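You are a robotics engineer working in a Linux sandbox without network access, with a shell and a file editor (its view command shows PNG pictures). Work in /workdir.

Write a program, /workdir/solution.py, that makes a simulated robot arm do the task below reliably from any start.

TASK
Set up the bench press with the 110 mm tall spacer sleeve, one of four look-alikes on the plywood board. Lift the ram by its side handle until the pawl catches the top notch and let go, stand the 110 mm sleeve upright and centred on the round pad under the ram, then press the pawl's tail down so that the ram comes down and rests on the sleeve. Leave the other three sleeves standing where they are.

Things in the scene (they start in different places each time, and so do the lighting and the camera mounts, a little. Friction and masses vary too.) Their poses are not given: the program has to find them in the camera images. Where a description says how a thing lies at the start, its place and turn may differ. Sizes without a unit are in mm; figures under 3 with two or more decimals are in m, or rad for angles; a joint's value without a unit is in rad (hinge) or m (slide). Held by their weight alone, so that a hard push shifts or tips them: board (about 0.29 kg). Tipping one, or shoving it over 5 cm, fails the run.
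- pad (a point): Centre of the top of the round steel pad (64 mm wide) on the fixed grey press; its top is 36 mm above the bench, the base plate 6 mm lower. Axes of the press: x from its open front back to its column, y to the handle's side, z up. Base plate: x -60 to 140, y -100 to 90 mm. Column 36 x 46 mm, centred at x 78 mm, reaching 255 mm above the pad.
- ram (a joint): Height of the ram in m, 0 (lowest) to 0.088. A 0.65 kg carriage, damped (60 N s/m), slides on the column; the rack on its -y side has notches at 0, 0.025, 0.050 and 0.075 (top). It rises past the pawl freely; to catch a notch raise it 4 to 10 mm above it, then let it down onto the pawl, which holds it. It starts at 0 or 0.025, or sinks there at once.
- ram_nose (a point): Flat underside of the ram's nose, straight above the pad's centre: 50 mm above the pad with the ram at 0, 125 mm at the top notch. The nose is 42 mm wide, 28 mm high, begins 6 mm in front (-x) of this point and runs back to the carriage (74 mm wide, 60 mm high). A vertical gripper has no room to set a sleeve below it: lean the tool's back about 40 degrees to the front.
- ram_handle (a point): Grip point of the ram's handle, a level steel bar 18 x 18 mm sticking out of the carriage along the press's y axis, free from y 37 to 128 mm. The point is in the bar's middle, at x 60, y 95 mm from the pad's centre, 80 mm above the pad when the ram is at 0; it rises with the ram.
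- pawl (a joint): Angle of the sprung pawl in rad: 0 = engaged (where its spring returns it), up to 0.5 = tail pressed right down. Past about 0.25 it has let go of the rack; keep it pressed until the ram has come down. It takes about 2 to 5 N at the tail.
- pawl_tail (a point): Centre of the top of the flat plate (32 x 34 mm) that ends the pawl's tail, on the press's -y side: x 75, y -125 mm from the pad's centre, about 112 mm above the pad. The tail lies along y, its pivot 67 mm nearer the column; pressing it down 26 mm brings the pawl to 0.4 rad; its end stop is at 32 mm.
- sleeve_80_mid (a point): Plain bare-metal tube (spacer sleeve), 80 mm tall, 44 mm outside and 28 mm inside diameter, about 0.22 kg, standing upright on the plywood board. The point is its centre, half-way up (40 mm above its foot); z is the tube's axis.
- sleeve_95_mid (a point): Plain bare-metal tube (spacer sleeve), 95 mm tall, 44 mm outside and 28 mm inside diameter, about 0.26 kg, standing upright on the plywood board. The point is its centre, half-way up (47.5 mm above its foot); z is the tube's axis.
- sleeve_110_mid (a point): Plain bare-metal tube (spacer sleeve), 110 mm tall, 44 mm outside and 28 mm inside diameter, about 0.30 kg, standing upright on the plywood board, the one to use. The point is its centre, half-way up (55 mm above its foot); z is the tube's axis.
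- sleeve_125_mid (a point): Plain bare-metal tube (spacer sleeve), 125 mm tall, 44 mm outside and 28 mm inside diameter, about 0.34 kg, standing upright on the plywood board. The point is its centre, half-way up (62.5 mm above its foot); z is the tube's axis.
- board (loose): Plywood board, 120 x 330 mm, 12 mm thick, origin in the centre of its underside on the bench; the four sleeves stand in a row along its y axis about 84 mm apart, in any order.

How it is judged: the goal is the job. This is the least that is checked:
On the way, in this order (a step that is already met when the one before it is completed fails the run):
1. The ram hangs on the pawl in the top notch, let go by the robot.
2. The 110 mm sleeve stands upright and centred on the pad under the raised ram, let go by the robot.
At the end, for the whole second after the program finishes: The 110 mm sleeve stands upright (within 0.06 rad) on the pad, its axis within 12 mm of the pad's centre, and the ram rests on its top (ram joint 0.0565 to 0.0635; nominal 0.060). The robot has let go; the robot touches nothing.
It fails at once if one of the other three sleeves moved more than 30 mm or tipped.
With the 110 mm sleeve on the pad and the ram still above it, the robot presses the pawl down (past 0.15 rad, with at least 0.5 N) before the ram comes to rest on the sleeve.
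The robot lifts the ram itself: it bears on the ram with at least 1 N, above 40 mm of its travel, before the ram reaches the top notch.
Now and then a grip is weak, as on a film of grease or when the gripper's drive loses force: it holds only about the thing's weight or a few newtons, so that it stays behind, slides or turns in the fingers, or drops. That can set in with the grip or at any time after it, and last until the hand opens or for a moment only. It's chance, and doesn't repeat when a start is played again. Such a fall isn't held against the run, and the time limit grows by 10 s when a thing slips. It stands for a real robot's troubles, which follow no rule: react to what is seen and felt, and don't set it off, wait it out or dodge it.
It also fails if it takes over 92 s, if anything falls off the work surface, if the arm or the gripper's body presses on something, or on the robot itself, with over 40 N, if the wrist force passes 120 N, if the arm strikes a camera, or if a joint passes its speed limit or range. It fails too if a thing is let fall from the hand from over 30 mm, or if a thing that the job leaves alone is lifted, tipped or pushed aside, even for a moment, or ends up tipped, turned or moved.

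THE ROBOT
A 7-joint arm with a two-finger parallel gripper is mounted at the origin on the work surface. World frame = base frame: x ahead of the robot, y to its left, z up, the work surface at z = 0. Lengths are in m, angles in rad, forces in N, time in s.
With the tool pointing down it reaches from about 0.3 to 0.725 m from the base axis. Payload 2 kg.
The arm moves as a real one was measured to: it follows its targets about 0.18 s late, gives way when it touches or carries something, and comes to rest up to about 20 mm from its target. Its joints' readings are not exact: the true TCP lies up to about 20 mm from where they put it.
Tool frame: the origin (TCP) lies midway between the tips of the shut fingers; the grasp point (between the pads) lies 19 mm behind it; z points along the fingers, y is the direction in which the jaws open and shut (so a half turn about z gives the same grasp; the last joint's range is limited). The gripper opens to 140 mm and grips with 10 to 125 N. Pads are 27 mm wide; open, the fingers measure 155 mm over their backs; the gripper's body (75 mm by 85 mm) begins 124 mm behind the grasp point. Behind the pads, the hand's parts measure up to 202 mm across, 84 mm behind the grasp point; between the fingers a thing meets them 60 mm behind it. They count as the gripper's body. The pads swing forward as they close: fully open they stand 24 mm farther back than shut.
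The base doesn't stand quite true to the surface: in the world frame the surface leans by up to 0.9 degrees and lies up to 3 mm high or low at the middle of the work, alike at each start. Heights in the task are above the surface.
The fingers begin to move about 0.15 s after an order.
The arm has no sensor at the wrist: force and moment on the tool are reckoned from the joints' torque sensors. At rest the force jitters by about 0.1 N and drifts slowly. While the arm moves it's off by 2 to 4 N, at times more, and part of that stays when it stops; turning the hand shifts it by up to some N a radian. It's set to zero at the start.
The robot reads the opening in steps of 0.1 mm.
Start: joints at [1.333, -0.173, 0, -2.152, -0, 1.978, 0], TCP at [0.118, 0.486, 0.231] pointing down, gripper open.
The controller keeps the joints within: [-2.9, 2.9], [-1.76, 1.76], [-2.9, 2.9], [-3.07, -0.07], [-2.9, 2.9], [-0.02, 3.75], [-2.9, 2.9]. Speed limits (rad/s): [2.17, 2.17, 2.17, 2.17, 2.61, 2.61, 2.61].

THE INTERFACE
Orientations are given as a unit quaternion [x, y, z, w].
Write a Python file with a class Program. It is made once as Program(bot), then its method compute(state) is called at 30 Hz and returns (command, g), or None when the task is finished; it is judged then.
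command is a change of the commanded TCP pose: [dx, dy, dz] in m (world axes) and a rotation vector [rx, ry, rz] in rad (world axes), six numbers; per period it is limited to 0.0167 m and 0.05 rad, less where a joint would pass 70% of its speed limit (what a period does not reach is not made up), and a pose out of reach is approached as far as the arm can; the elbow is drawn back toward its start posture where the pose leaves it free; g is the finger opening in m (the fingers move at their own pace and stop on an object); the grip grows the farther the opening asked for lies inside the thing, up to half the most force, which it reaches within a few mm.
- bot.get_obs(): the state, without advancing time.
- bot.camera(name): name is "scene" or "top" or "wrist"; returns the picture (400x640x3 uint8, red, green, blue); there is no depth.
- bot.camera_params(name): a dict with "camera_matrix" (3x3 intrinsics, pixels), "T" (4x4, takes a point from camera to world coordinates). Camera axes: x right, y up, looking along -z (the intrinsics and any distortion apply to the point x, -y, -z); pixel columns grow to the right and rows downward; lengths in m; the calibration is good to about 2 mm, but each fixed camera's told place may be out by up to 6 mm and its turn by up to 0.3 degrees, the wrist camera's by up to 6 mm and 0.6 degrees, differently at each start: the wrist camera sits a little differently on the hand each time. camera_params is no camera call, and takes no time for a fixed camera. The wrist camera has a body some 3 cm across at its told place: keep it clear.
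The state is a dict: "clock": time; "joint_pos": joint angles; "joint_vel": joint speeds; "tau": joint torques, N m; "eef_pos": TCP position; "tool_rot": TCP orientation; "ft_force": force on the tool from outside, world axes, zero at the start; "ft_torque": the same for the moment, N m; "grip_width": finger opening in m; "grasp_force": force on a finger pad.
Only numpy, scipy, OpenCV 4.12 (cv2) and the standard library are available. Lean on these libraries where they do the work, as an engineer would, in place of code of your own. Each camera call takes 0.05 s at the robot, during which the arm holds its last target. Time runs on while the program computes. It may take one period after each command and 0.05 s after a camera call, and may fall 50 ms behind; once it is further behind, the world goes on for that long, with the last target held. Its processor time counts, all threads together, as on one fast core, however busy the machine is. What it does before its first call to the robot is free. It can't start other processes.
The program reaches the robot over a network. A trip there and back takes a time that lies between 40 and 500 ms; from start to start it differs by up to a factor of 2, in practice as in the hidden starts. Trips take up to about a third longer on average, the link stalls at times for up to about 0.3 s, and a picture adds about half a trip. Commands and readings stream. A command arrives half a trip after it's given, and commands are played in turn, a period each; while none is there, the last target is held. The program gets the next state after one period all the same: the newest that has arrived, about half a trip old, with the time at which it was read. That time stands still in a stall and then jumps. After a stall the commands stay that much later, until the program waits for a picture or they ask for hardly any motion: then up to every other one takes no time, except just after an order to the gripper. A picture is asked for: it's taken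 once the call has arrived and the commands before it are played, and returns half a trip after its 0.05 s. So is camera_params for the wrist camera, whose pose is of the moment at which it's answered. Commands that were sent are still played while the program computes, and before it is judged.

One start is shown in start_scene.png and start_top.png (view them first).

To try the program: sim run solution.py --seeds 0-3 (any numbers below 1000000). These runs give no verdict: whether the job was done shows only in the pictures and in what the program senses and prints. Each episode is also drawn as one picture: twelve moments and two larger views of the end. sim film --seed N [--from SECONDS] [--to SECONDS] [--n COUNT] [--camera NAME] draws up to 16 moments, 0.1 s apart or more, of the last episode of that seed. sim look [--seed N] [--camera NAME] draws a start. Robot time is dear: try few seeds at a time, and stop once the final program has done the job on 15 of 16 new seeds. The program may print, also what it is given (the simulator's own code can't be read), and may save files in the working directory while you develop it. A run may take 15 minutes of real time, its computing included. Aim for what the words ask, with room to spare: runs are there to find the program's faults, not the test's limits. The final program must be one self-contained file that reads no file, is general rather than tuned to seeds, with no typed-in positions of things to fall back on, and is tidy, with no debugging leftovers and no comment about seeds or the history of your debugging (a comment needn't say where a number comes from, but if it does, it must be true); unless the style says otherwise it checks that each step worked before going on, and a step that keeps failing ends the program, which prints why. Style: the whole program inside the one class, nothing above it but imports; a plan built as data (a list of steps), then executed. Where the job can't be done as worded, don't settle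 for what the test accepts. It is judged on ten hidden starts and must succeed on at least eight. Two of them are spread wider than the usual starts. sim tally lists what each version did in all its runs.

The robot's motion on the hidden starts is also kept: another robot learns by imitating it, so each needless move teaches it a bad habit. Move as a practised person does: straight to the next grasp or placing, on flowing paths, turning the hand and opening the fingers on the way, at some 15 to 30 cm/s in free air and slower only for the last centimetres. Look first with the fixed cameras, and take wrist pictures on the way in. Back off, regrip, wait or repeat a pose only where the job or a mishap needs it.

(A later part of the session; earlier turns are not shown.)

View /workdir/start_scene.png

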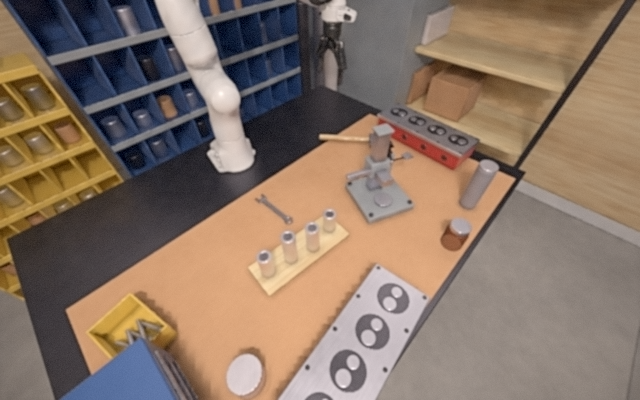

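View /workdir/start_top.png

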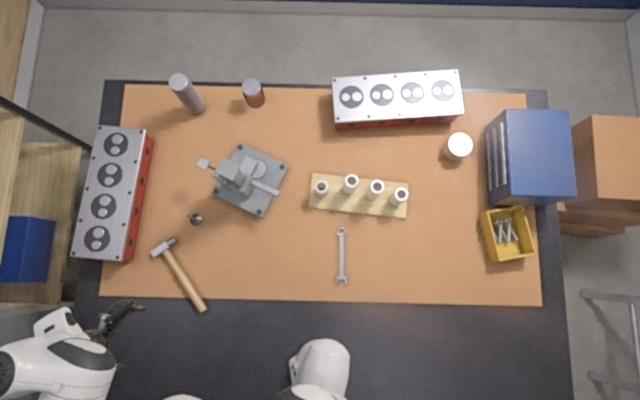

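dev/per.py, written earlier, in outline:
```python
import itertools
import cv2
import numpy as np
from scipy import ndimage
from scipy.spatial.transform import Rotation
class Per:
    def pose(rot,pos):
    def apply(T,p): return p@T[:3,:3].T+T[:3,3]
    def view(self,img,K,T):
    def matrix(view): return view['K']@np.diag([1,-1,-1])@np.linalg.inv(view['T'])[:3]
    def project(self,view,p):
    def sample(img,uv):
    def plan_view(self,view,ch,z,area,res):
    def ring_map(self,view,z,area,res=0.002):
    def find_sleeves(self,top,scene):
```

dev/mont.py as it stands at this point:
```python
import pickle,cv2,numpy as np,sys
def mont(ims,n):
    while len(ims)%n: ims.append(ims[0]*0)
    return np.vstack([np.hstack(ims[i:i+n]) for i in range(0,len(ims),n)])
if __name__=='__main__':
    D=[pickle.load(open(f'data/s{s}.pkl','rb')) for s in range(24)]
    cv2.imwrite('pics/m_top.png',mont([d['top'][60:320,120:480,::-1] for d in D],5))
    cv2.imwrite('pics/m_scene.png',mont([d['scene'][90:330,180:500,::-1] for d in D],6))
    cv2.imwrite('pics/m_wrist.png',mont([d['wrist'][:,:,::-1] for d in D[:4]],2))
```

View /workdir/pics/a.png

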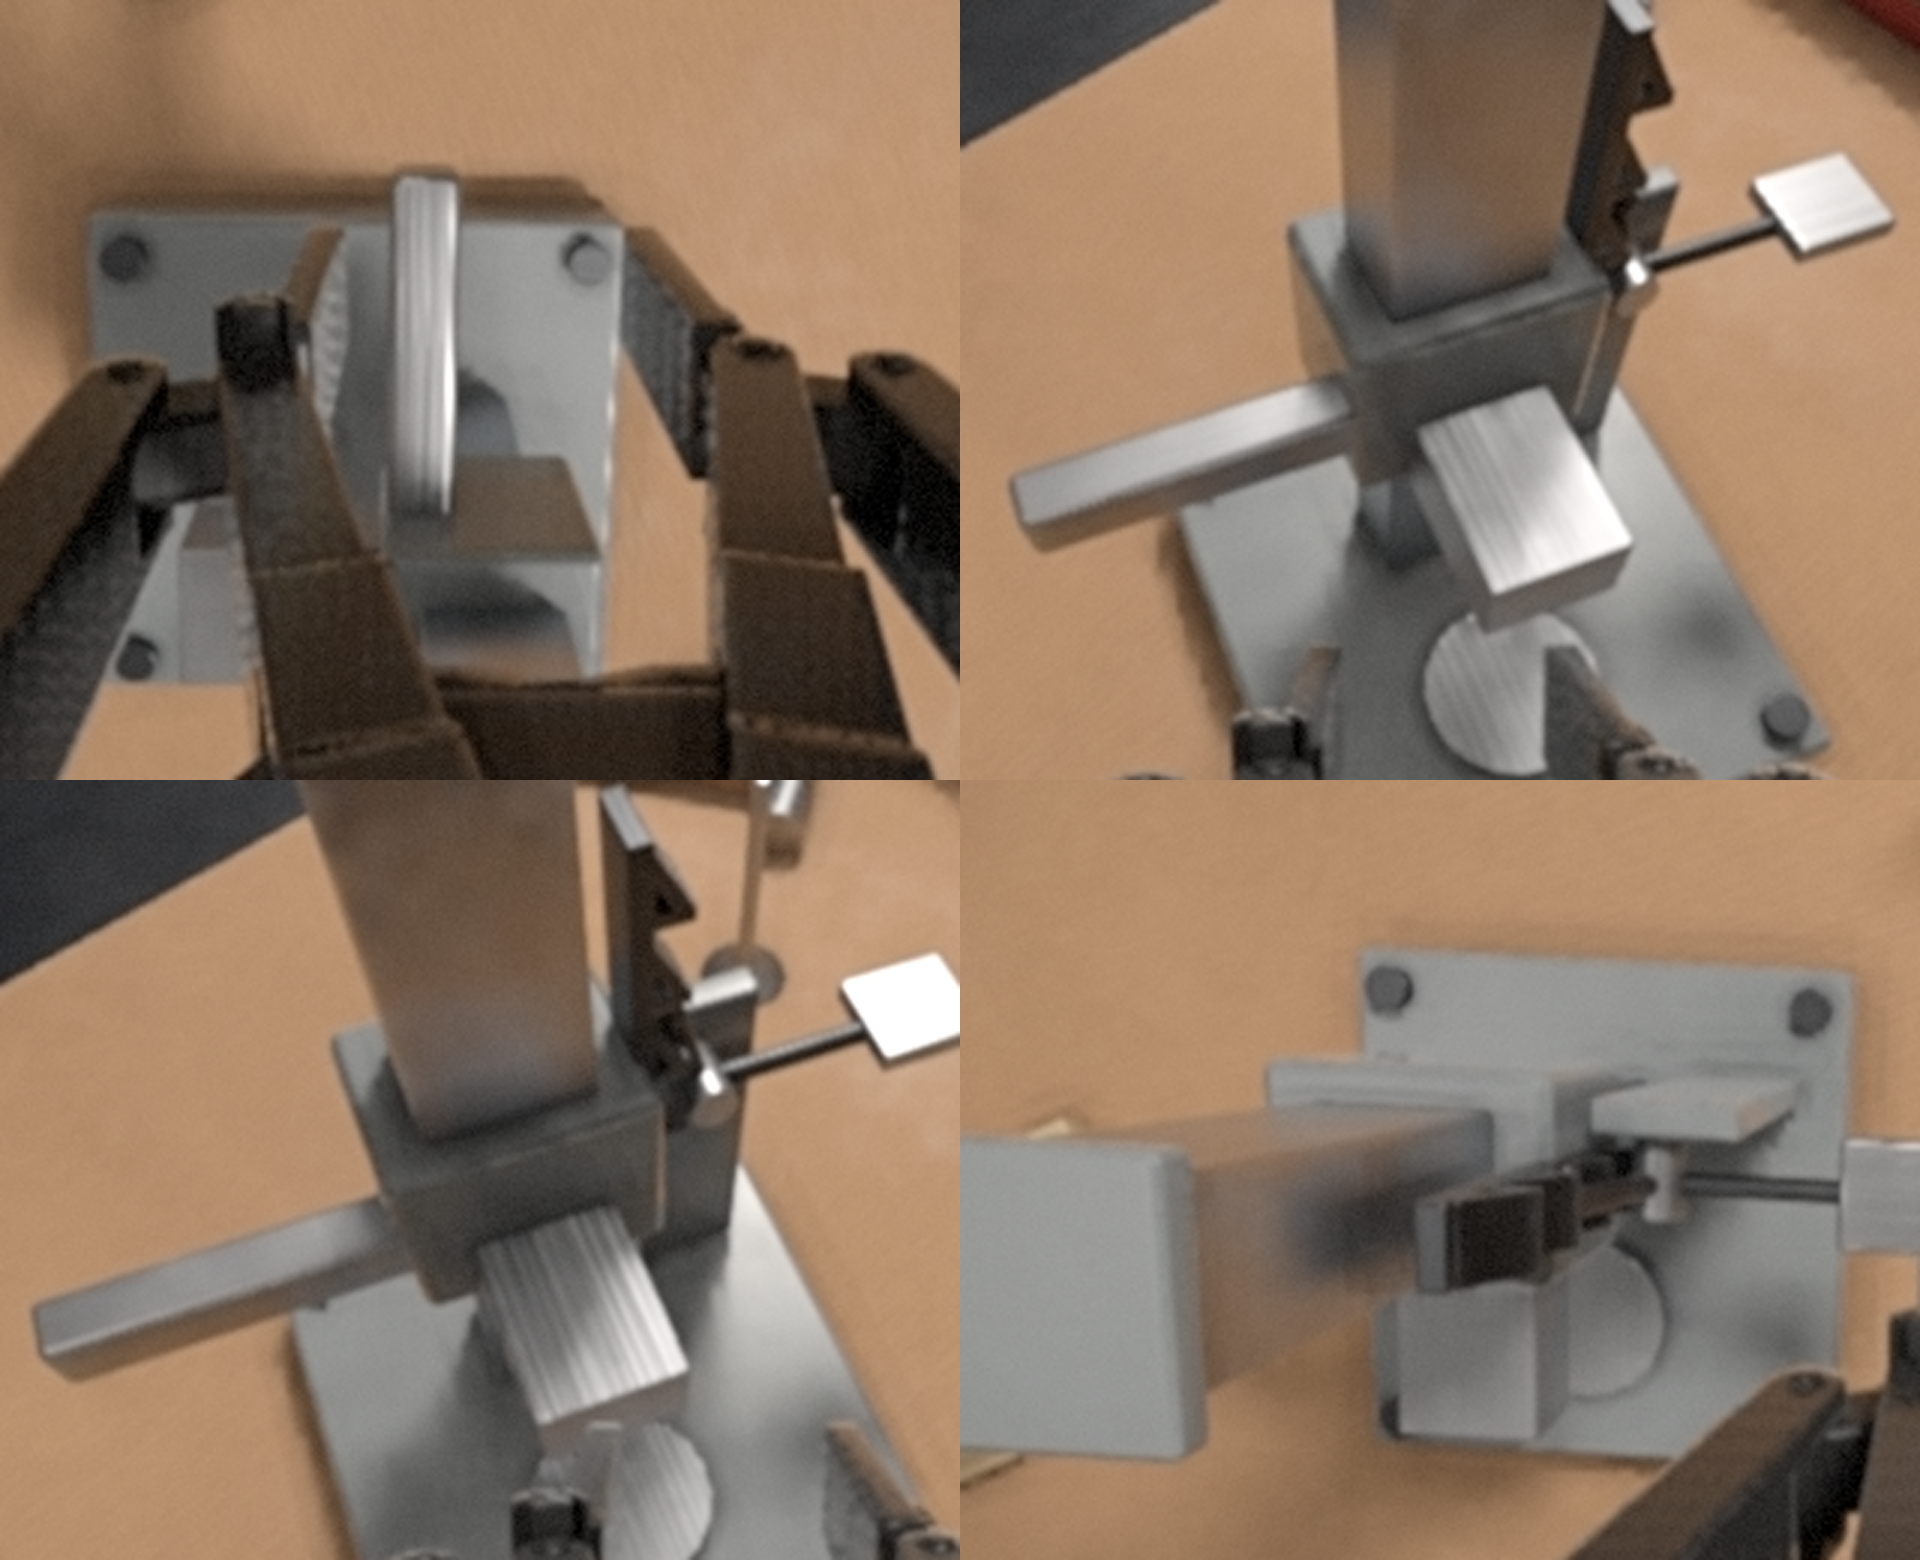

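```bash
cd /workdir; cat > dev/per2.py <<'E'
from per import *
from scipy.optimize import least_squares
class Per2(Per):
    BOLTS=[(x,y) for x in (-46,126) for y in (-86,76)]
    PARTS={'base':((-60,140),(-100,90),(-36,-6),0),
           'column':((60,96),(-23,23),(-6,247),0),
           'cap':((54,102),(-29,29),(247,255),0),
           'nose':((-6,46),(-21,21),(50,78),1),
           'carriage':((46,110),(-37,37),(50,110),1),
           'handle':((51,69),(37,128),(71,89),1),
           'tail':((59,91),(-142,-108),(108,112),0)}
    def view(self,img,K,T,hand=None,opening=0):
        v=super().view(img,K,T)
        ch=[cv2.GaussianBlur(c,(0,0),0.8) for c in (v['light'],3*v['warm'])]
        v['grad']=np.dstack([cv2.Sobel(c,-1,*d,scale=1/8) for c in ch for d in ((1,0),(0,1))])
        free=np.ones(img.shape[:2],np.uint8)
        if hand is not None:
            for part in self.hand_parts(opening):
                cv2.fillConvexPoly(free,cv2.convexHull(self.project(v,self.apply(hand,part)).astype(np.int32)),0)
        v['free']=cv2.erode(free,np.ones((7,7),np.uint8),borderValue=0)
        return v
    @staticmethod
    def setback(opening): return 0.1-np.sqrt(0.01-(opening/2-0.004)**2)
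    def hand_parts(self,opening):
        s,b=500*opening,1000*self.setback(opening)
        finger=[(13.5,[(s,-b),(s+7.5,-b),(s+9,-65-b),(s,-65-b)]),
                (13.5,[(s+3,-62-b),(s+31,-68-b),(s+33,-88-b),(s+3,-88-b)]),
                (18,[(s+3,-66-b),(s+16,-66-b),(21,-165),(5,-165)]),
                (13.5,[(s+20,-72-b),(s+33,-72-b),(68,-165),(50,-165)])]
        parts=[[(x,side*y,z) for x in (-w,w) for y,z in quad] for side in (-1,1) for w,quad in finger]
        parts.append([(x,y,z) for x in (-37.5,37.5) for y,z in ((-42.5,-143),(42.5,-143),(42.5,-200),(-42.5,-200))])
        return np.array(parts)/1000
    def press_boxes(self,ram):
        b=np.array([p[:3] for p in self.PARTS.values()])/1000
        b[:,2]+=ram*np.array([p[3] for p in self.PARTS.values()])[:,None]
        return b
    @staticmethod
    def circle(c,r,n):
        a=np.linspace(0,2*np.pi,n,endpoint=False)
        return np.c_[c+r*np.c_[np.cos(a),np.sin(a),0*a],-np.sin(a),np.cos(a),0*a]
    def press_edges(self,ram):
        rows=[self.circle(np.zeros(3),0.032,30)]+[self.circle(np.array([x,y,-1])/1000,0.0075,10) for x,y in self.BOLTS]
        for name,box in zip(self.PARTS,self.press_boxes(ram)):
            for k in range(3):
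                n=int(np.ptp(box[k])/(0.010 if name in('base','column') else 0.005))
                spans=[np.linspace(*box[k],n+2)[1:-1] if j==k else box[j] for j in range(3)]
                p=np.array(list(itertools.product(*spans))).reshape(-1,3)
                rows.append(np.c_[p,np.tile(np.eye(3)[k],(len(p),1))])
        return np.vstack(rows)
    def in_sight(self,view,edges,T,boxes=()):
        p=edges[:,:3];eye=self.apply(np.linalg.inv(T),view['T'][:3,3]);ok=np.ones(len(p),bool)
        for box in boxes:
            t=((box+[3e-4,-3e-4])-p[...,None])/(eye-p+1e-9)[...,None]
            ok&=np.maximum(t.min(2).max(1),0)>t.max(2).min(1)
        return edges[ok&(self.sample(view['free'],self.project(view,self.apply(T,p)))>0)]
    def normals(self,view,edges,T):
        uv=self.project(view,self.apply(T,edges[:,:3]));d=self.project(view,self.apply(T,edges[:,:3]+1e-3*edges[:,3:]))-uv
        return uv,(d[:,::-1]*[1,-1]/(np.linalg.norm(d,axis=1)[:,None]+1e-9)).astype(np.float32)
    def strength(self,view,uv,n):
        g=self.sample(view['grad'],uv)
        return np.hypot(g[...,0]*n[:,0]+g[...,1]*n[:,1],g[...,2]*n[:,0]+g[...,3]*n[:,1])
    def search(self,view,edges,T,reach,depth):
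        uv,n=self.normals(view,edges,T);p=self.apply(T,edges[:,:3])
        ray=p.mean(0)-view['T'][:3,3];rng=np.linalg.norm(ray);step=2.5*rng/view['K'][0,0]
        k=int(reach/step);kd=int(depth/0.008)
        g=np.mgrid[-k:k+1,-k:k+1,-kd:kd+1].reshape(3,-1).T*[step,step,0.008]
        g=g[np.hypot(g[:,0],g[:,1])<=reach]
        shifts=g@np.array([view['T'][:3,0],view['T'][:3,1],ray/rng])
        P=self.matrix(view)
        h=(p@P[:,:3].T+P[:,3]).astype(np.float32)+(shifts@P[:,:3].T).astype(np.float32)[:,None]
        s=self.strength(view,h[...,:2]/h[...,2:],n)
        best=shifts[(s/(s+0.04)).mean(1).argmax()]
        return self.pose(T[:3,:3],T[:3,3]+best)
    def refine(self,view,edges,T,sigma,widths=(5,4,3,2,2)):
        c=self.apply(T,edges[:,:3]).mean(0);x=np.zeros(6);sigma=np.array(sigma)
        def moved(x):
            r=Rotation.from_rotvec(x[3:]*sigma[3:]).as_matrix()
            return self.pose(r,c-r@c+x[:3]*sigma[:3])@T
        for w in widths:
            uv,n=self.normals(view,edges,moved(x));o=np.linspace(-w,w,8*w+1)
            s=self.strength(view,uv+o[:,None,None]*n,n)
            peak=np.zeros_like(s);peak[1:-1]=s[1:-1]*((s[1:-1]>=s[:-2])&(s[1:-1]>s[2:]))
            peak/=peak+0.04
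            i=(peak*np.exp(-0.5*(o/w)**2)[:,None]).argmax(0);q=peak[i,range(len(i))];goal=uv+o[i,None]*n
            def res(x):
                e=((self.project(view,self.apply(moved(x),edges[:,:3]))-goal)*n).sum(1)
                return np.r_[q*np.sign(e)*np.sqrt(np.log1p((e/(0.3*w))**2))*0.5,x]
            x=least_squares(res,x,method='lm',max_nfev=30).x
        return moved(x),float((q*np.exp(-0.5*o[i]**2)).mean())
    def fit_press(self,view,T,ram,reach,depth,sigma):
        edges,boxes=self.press_edges(ram),self.press_boxes(ram)
        T=self.search(view,self.in_sight(view,edges,T,boxes)[::2],T,reach,depth)
        e=self.in_sight(view,edges,T,boxes)
        return (*self.refine(view,e,T,sigma),e)
    def draw(self,view,e,T,k=3):
        im=cv2.resize(view['img'][...,::-1]*(0.7+0.3*view['free'][...,None]),None,fx=k,fy=k,interpolation=cv2.INTER_CUBIC).clip(0,255).astype(np.uint8)
        for u in self.project(view,self.apply(T,e[:,:3])): cv2.circle(im,tuple(((u+.5)*k-.5).round().astype(int)),1,(0,255,0),-1)
        return im
if __name__=='__main__':
    import pickle,time
    from mont import mont
    np.set_printoptions(precision=1,suppress=True,linewidth=200)
    S=Per2();log,pics,P,sl=pickle.load(open('data/e1.pk','rb'));ims=[]
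    for k,(n,img,p,o,i) in enumerate(pics):
        if k in(2,5):continue
        H=S.pose(Rotation.from_quat(o['tool_rot']).as_matrix(),o['eef_pos']) if n=='wrist' else None
        v=S.view(img,p['camera_matrix'],p['T'],H,o['grip_width'])
        for ram in (0.025,0):
            t=time.time();T,q,e=S.fit_press(v,P,ram,0.025,0.02*(k>1),[.01]*3+[.02]*3 if k>1 else [.01,.01,.001,.003,.003,.05])
            print(k,ram,T[:3,3]*1000,Rotation.from_matrix(T[:3,:3]).as_euler('xyz',degrees=True),round(q,2),len(e),round(time.time()-t,2))
        if k==0:P=T
        if k>3:ims.append(S.draw(v,e,T)[:1000,200:1300] if k<8 else S.draw(v,e,T)[200:,:1100])
    cv2.imwrite('pics/a.png',mont(ims,2))
E
python3 dev/per2.py
```

View /workdir/pics/a.png

```text
0 0.025 [587.1 175.   35.7] [ -0.   -0.  158.7] 0.51 501 0.03
0 0 [588.2 175.4  37.3] [ -0.   -0.  159.4] 0.48 505 0.04
1 0.025 [585.2 177.1  37.6] [ -0.1  -0.1 159.4] 0.51 543 0.04
1 0 [587.5 172.2  43.6] [ -0.   -0.  158.6] 0.47 532 0.04
3 0.025 [604.  167.1  40.6] [ -0.4   1.8 158. ] 0.5 154 0.04
3 0 [602.9 171.1  22.4] [  0.1   1.  158.4] 0.46 173 0.04
4 0.025 [597.  170.   50.5] [ -0.1   0.1 159. ] 0.35 70 0.03
4 0 [597.7 176.6  35.6] [  0.5   0.5 159.3] 0.35 75 0.03
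6 0.025 [597.4 159.8  31.9] [  1.    1.3 158.3] 0.4 331 0.05
6 0 [591.3 163.7  53.8] [  1.1  -0.7 159.1] 0.32 355 0.07
7 0.025 [594.6 161.9  27.7] [  0.9   0.9 158.5] 0.41 307 0.06
7 0 [588.6 167.2  46.6] [  0.4  -0.1 158.5] 0.34 326 0.07
8 0.025 [604.5 165.7  38.2] [ -0.3   0.4 158.5] 0.27 287 0.06
8 0 [606.  167.6  43.7] [ -0.7   0.3 159.4] 0.24 283 0.05
```

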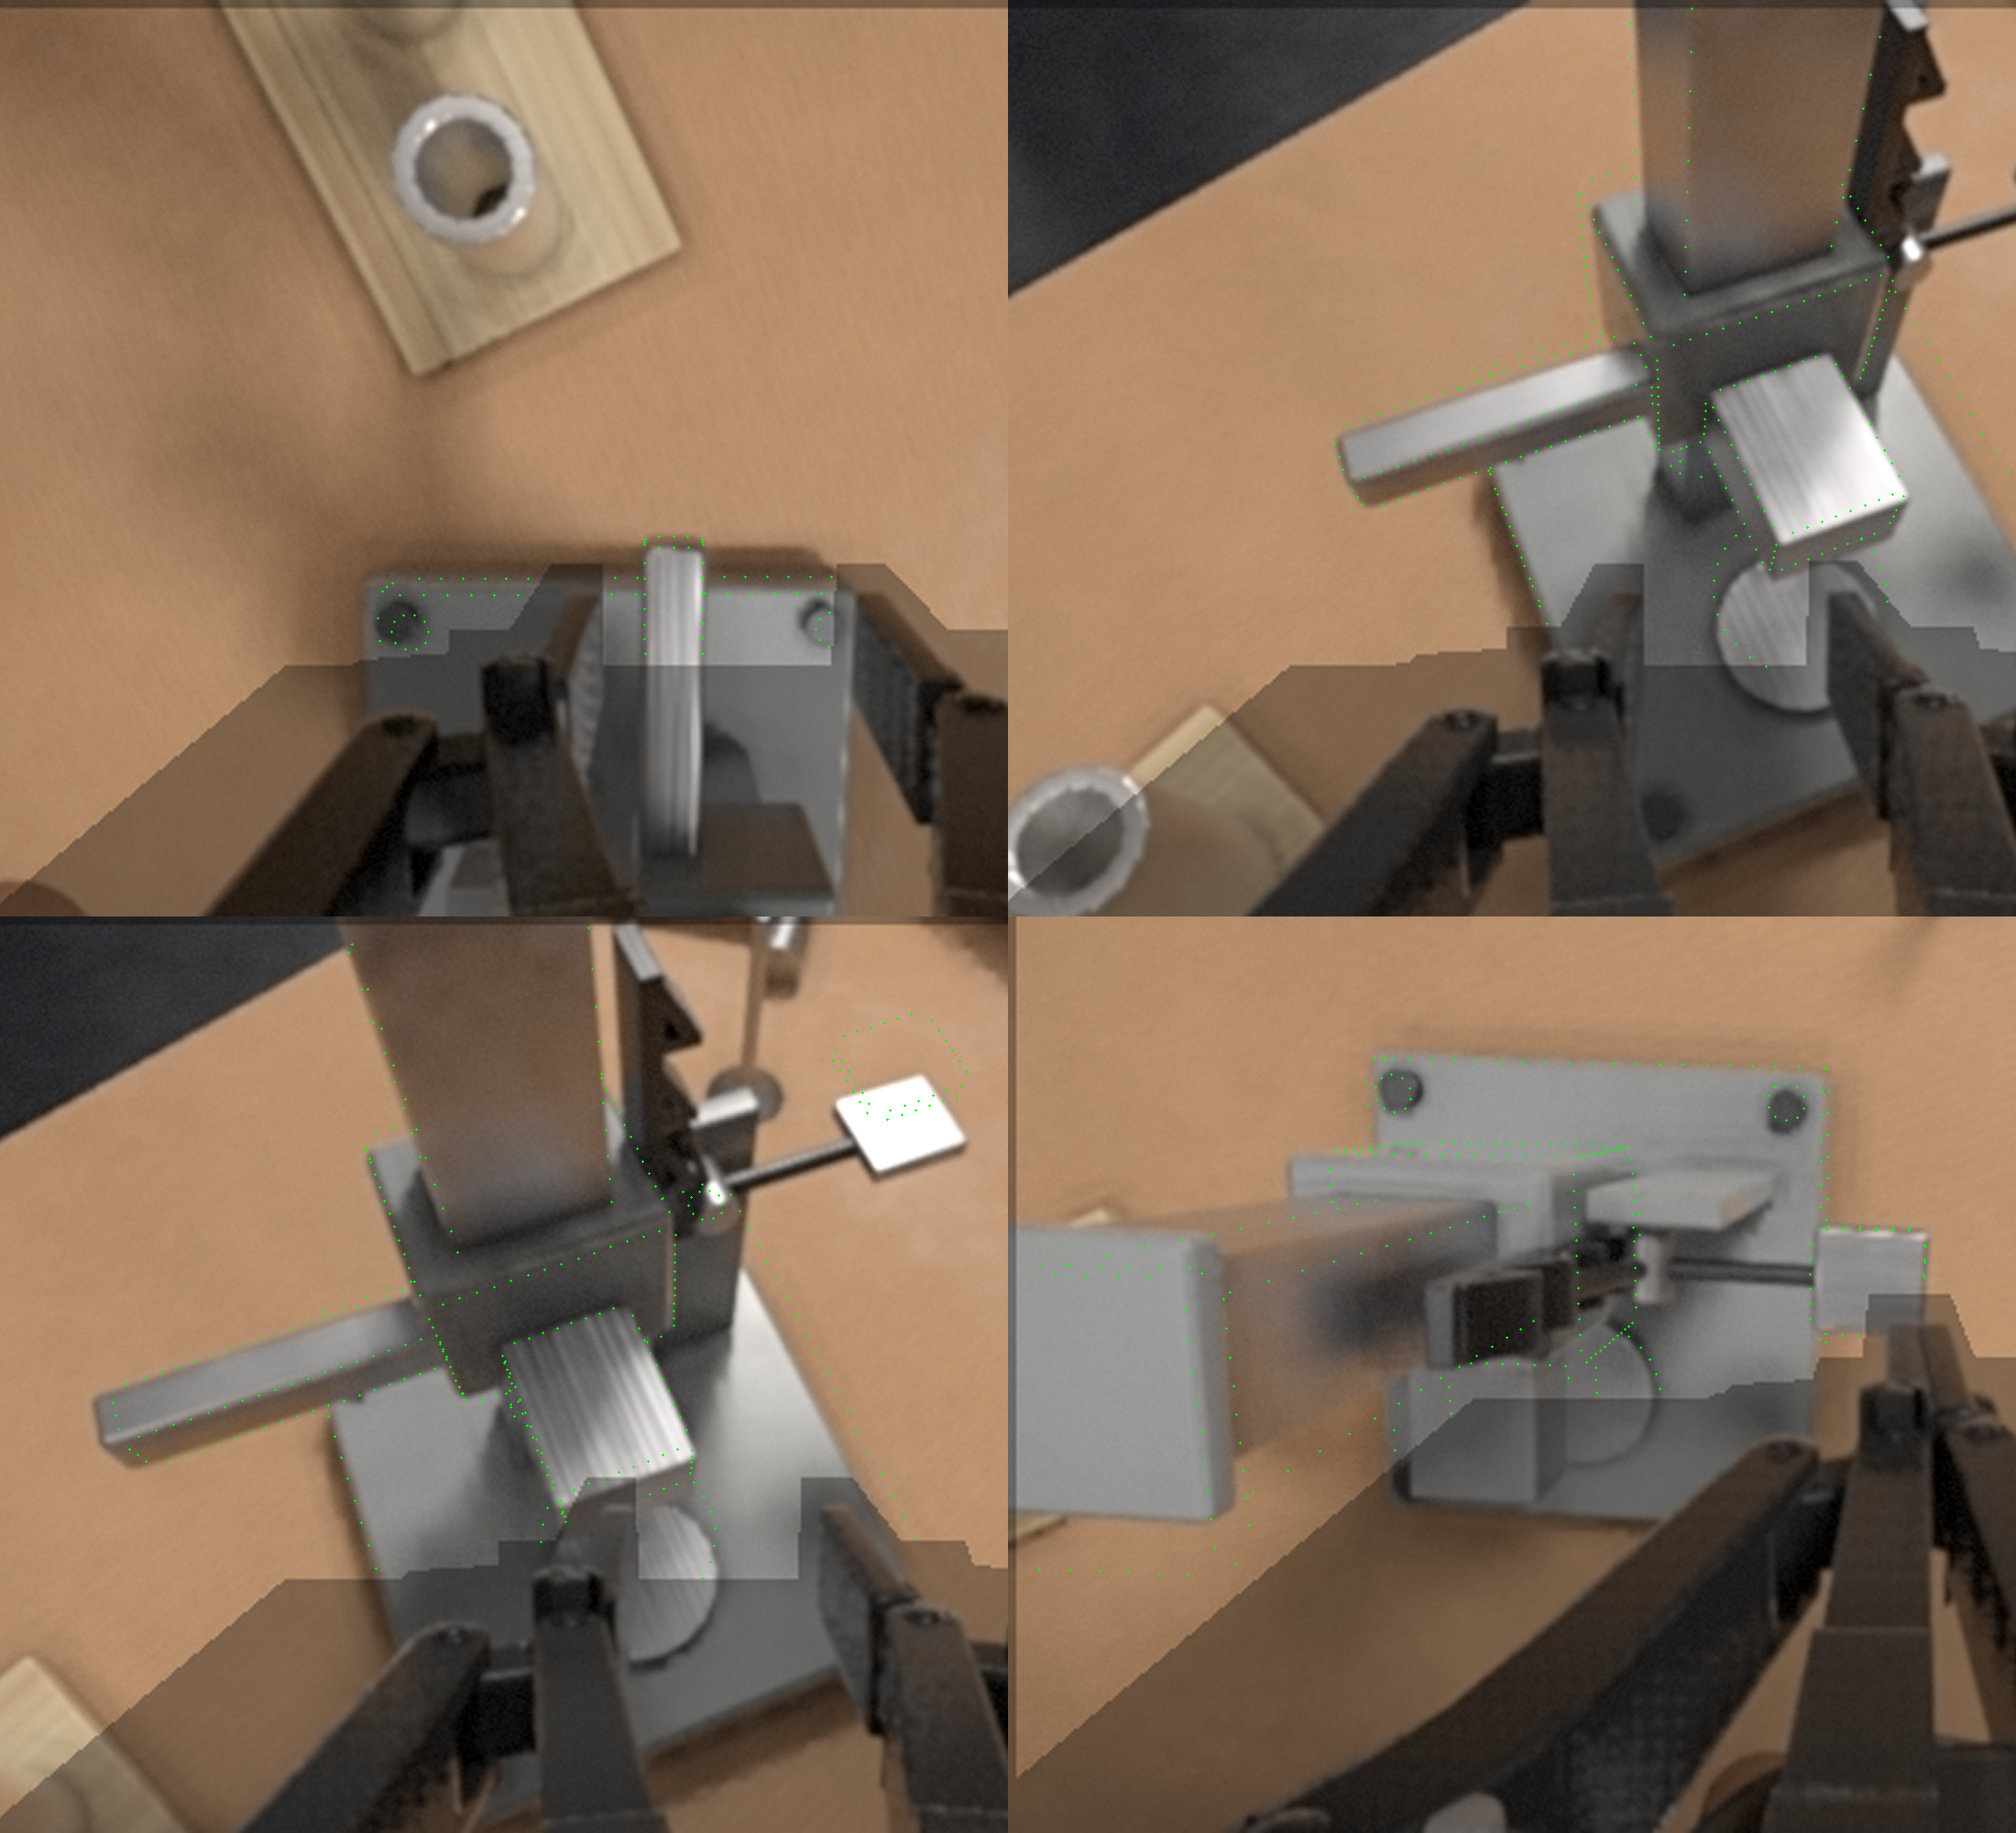

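```bash
cd /workdir; python3 - <<'E'
s=open('dev/per2.py').read()
s=s.replace("for ram in (0.025,0):","for ram in (0.025,):")
s=s.replace("parts.append([(x,y,z) for x in (-37.5,37.5) for y,z in ((-42.5,-143),(42.5,-143),(42.5,-200),(-42.5,-200))])","parts.append([(i*x,j*42.5,z) for i in (-1,1) for j in (-1,1) for x,z in ((17,-143),(37.5,-195))])")
s=s.replace("(13.5,[(s+20,-72-b),(s+33,-72-b),(68,-165),(50,-165)])","(13.5,[(s+20,-72-b),(s+33,-72-b),(64,-165),(48,-165)])")
open('dev/per2.py','w').write(s)
E
python3 dev/per2.py
```

View /workdir/pics/a.png

```text
0 0.025 [587.1 175.   35.7] [ -0.   -0.  158.7] 0.51 501 0.03
1 0.025 [584.3 178.4  36.2] [ -0.1  -0.1 159.3] 0.51 543 0.04
3 0.025 [604.3 167.3  38.5] [  0.2   1.8 157.9] 0.45 285 0.04
4 0.025 [599.8 178.2  14.1] [ -0.6   0.2 158.4] 0.32 152 0.05
6 0.025 [597.3 160.2  31.3] [  0.8   1.2 158.1] 0.41 353 0.06
7 0.025 [597.2 160.9  32.2] [  0.7   1.2 157.9] 0.39 323 0.06
8 0.025 [604.2 164.3  43.6] [ -0.3   0.3 157.7] 0.31 330 0.05
```

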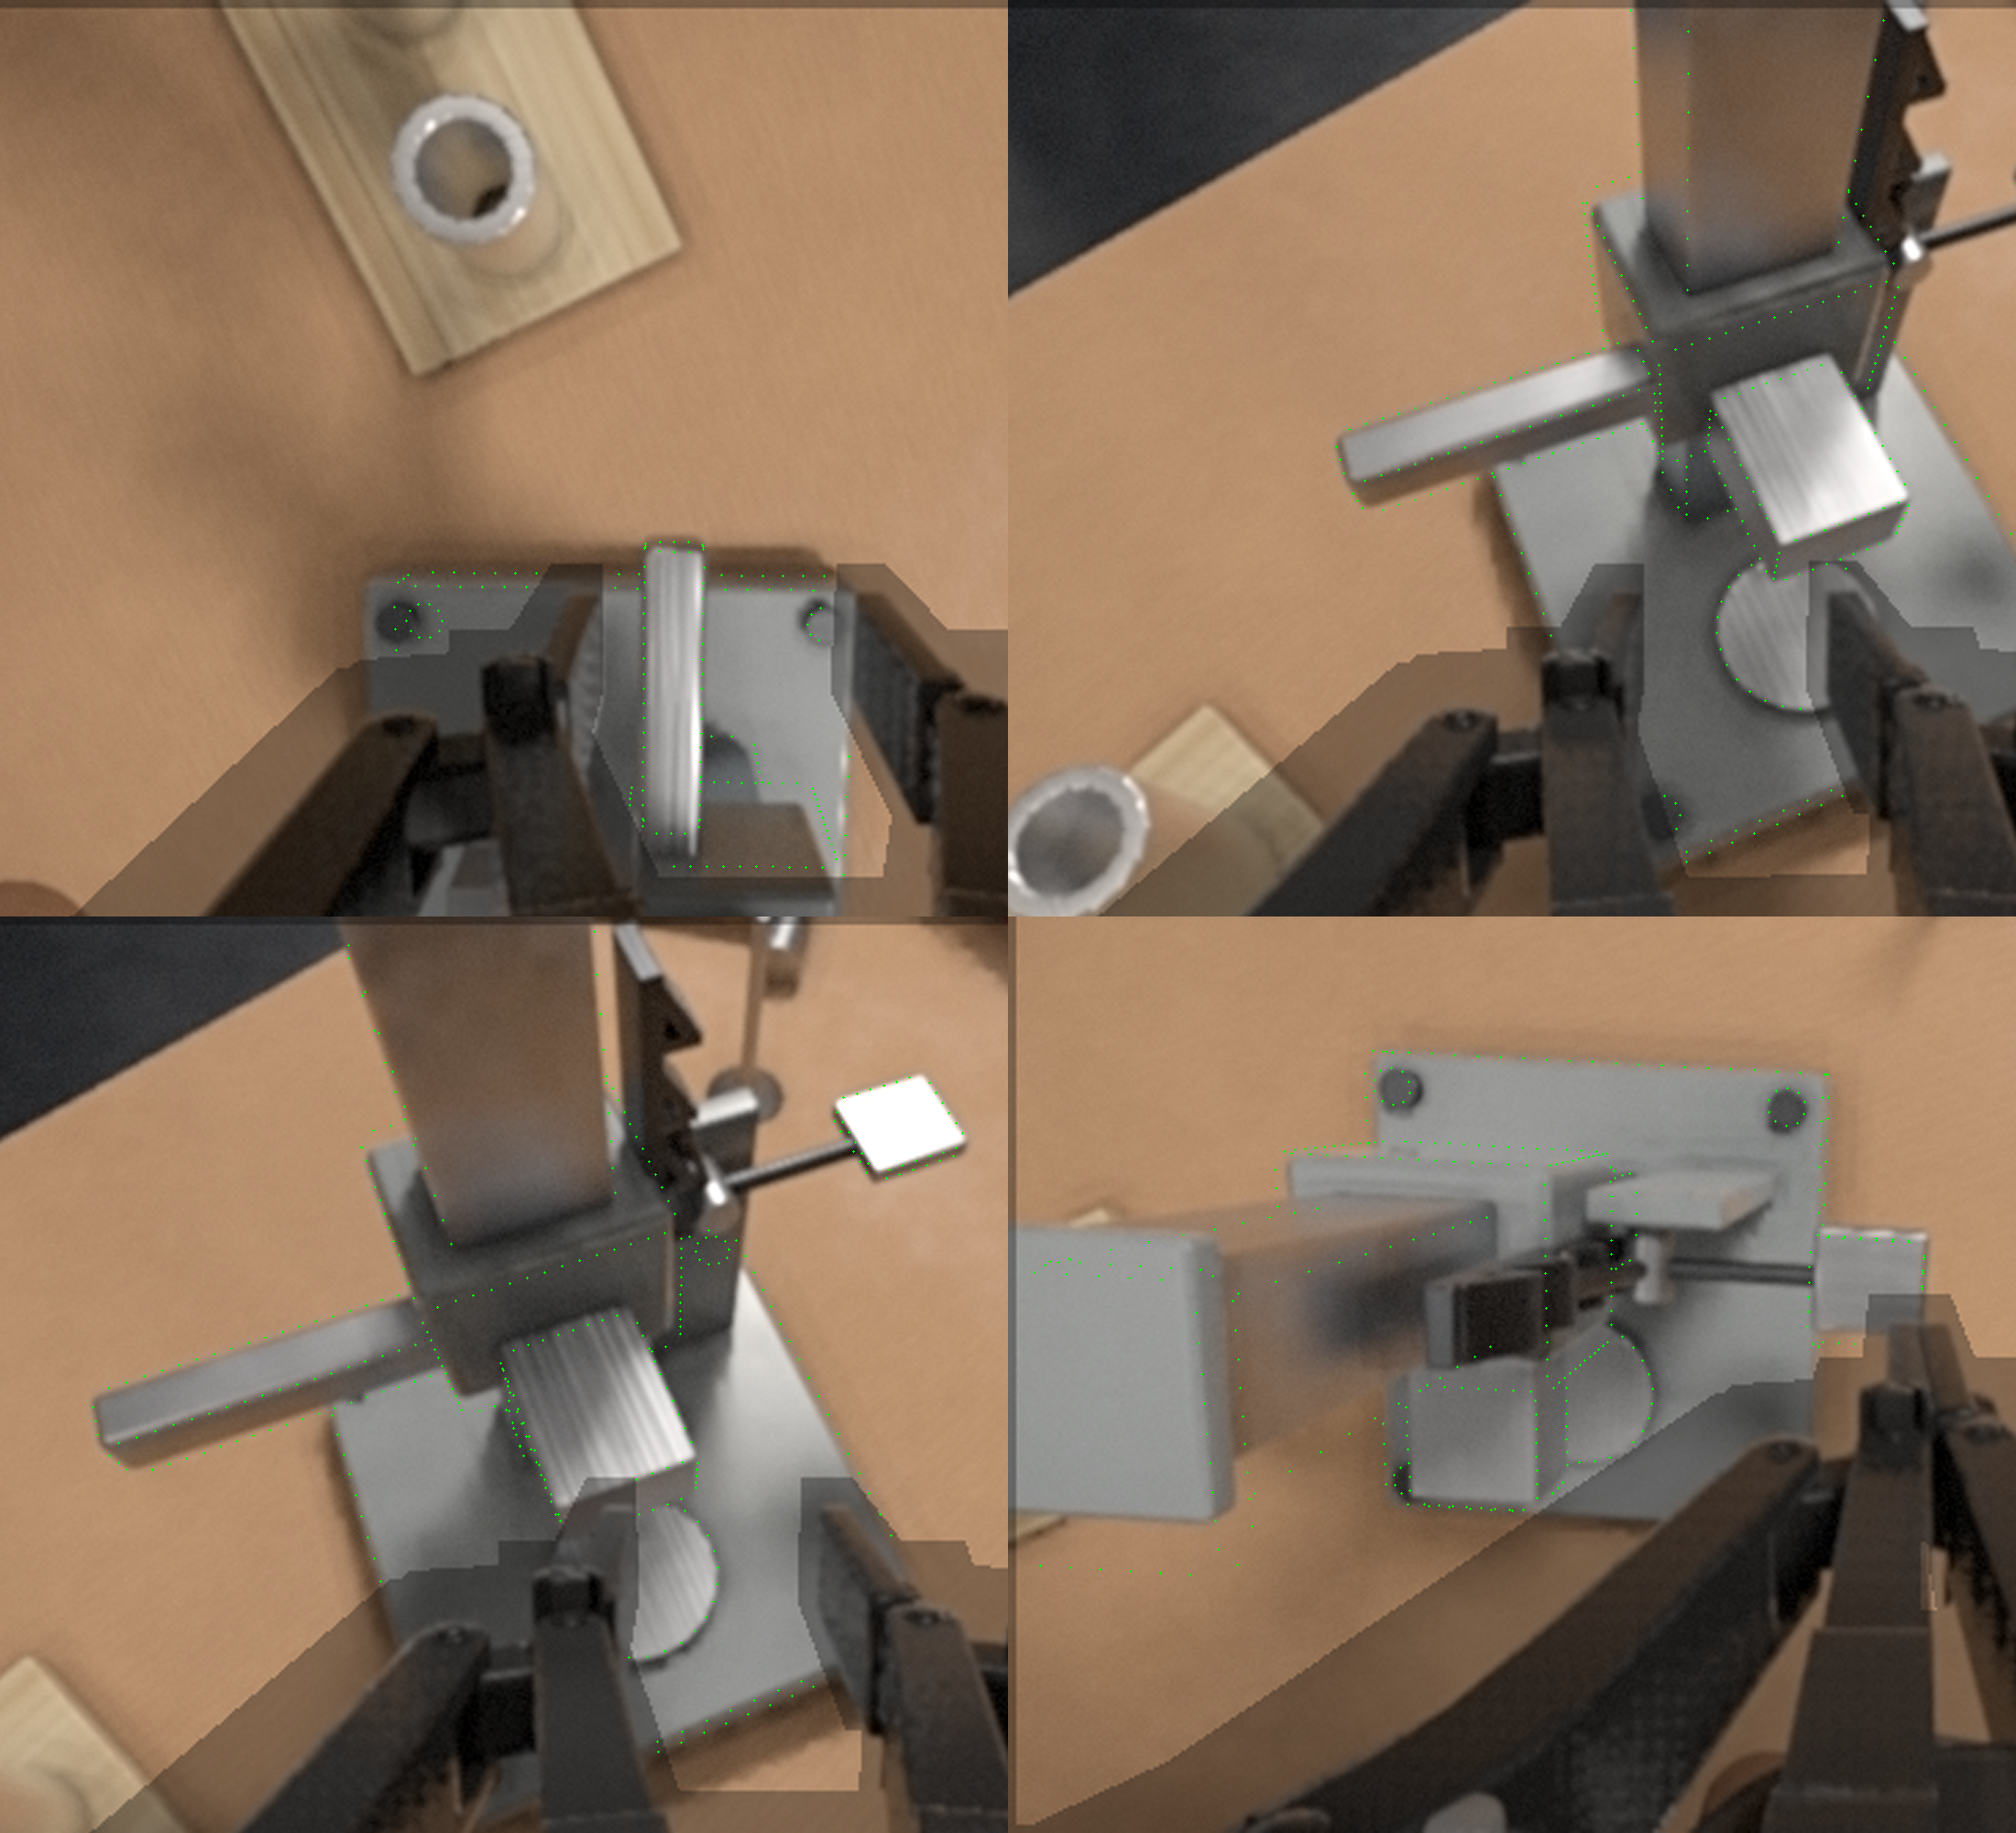

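```bash
cd /workdir; cat > dev/ft.py <<'E'
from per2 import *
import pickle
from mont import mont
np.set_printoptions(precision=1,suppress=True,linewidth=200)
S=Per2();ims=[];X=[]
def pad(hw,th,b,s=70):
    rows=[]
    for sd in (-1,1):
        for x in np.linspace(-hw,hw,9)[1:-1]: rows.append((x,sd*s,-b,1000,0,0))
        for y in np.linspace(s,s+th,5)[1:-1]: rows.append((-hw,sd*y,-b,0,1000,0))
        for z in np.linspace(3,35,9): rows+= [(hw,sd*s,-b-z,0,0,1000),(-hw,sd*(s+th),-b-z,0,0,1000)]
    return np.array(rows)/1000
V=[]
for s in range(24):
    d=pickle.load(open(f'data/s{s}.pkl','rb'));o=d['state'];p=d['wrist_p']
    H=S.pose(Rotation.from_quat(o['tool_rot']).as_matrix(),o['eef_pos'])
    V.append(S.view(d['wrist'],p['camera_matrix'],np.linalg.inv(H)@p['T']))
for hw in (11,12,13.5):
  for th in (5,6.5,8):
    e=pad(hw,th,24);r=[S.refine(v,e,S.search(v,e,np.eye(4),0.01,0),[.004]*3+[.006]*3,(3,2,2)) for v in V]
    c=np.array([S.apply(T,np.array([0,0,-.024]))+[0,0,.024] for T,q in r])*1000
    print(hw,th,np.mean([q for T,q in r]).round(3),np.median(c,0),c.std(0))
e=pad(12,6.5,24)
for v in V[:6]:
    T,q=S.refine(v,e,S.search(v,e,np.eye(4),0.01,0),[.004]*3+[.006]*3,(3,2,2));im=S.draw(v,e,T,5);ims.append(np.hstack([im[1050:1600,700:1150],im[1050:1600,2180:2680]]))
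cv2.imwrite('pics/a.png',(255*(mont(ims,2)/255)**0.6).astype(np.uint8))
E
python3 dev/ft.py
```

View /workdir/pics/a.png

```text
11 5 0.504 [ 1.4 -0.6 -1.6] [2.5 2.3 1.7]
11 6.5 0.508 [ 1.6 -0.7 -1.7] [2.3 2.4 1.5]
11 8 0.53 [ 1.7 -0.7 -1.7] [2.4 2.4 1.9]
12 5 0.549 [ 1.  -0.7 -2.4] [2.3 2.3 1.8]
12 6.5 0.617 [ 0.8 -0.7 -2.1] [2.2 2.2 1.9]
12 8 0.593 [ 1.2 -0.6 -1.5] [2.4 2.5 1.5]
13.5 5 0.503 [ 0.6 -0.6 -1. ] [2.2 2.4 1.7]
13.5 6.5 0.486 [ 1.5 -0.7 -1.8] [2.2 2.3 1.8]
13.5 8 0.426 [ 2.  -0.7 -0.6] [2.5 2.3 1.3]
```

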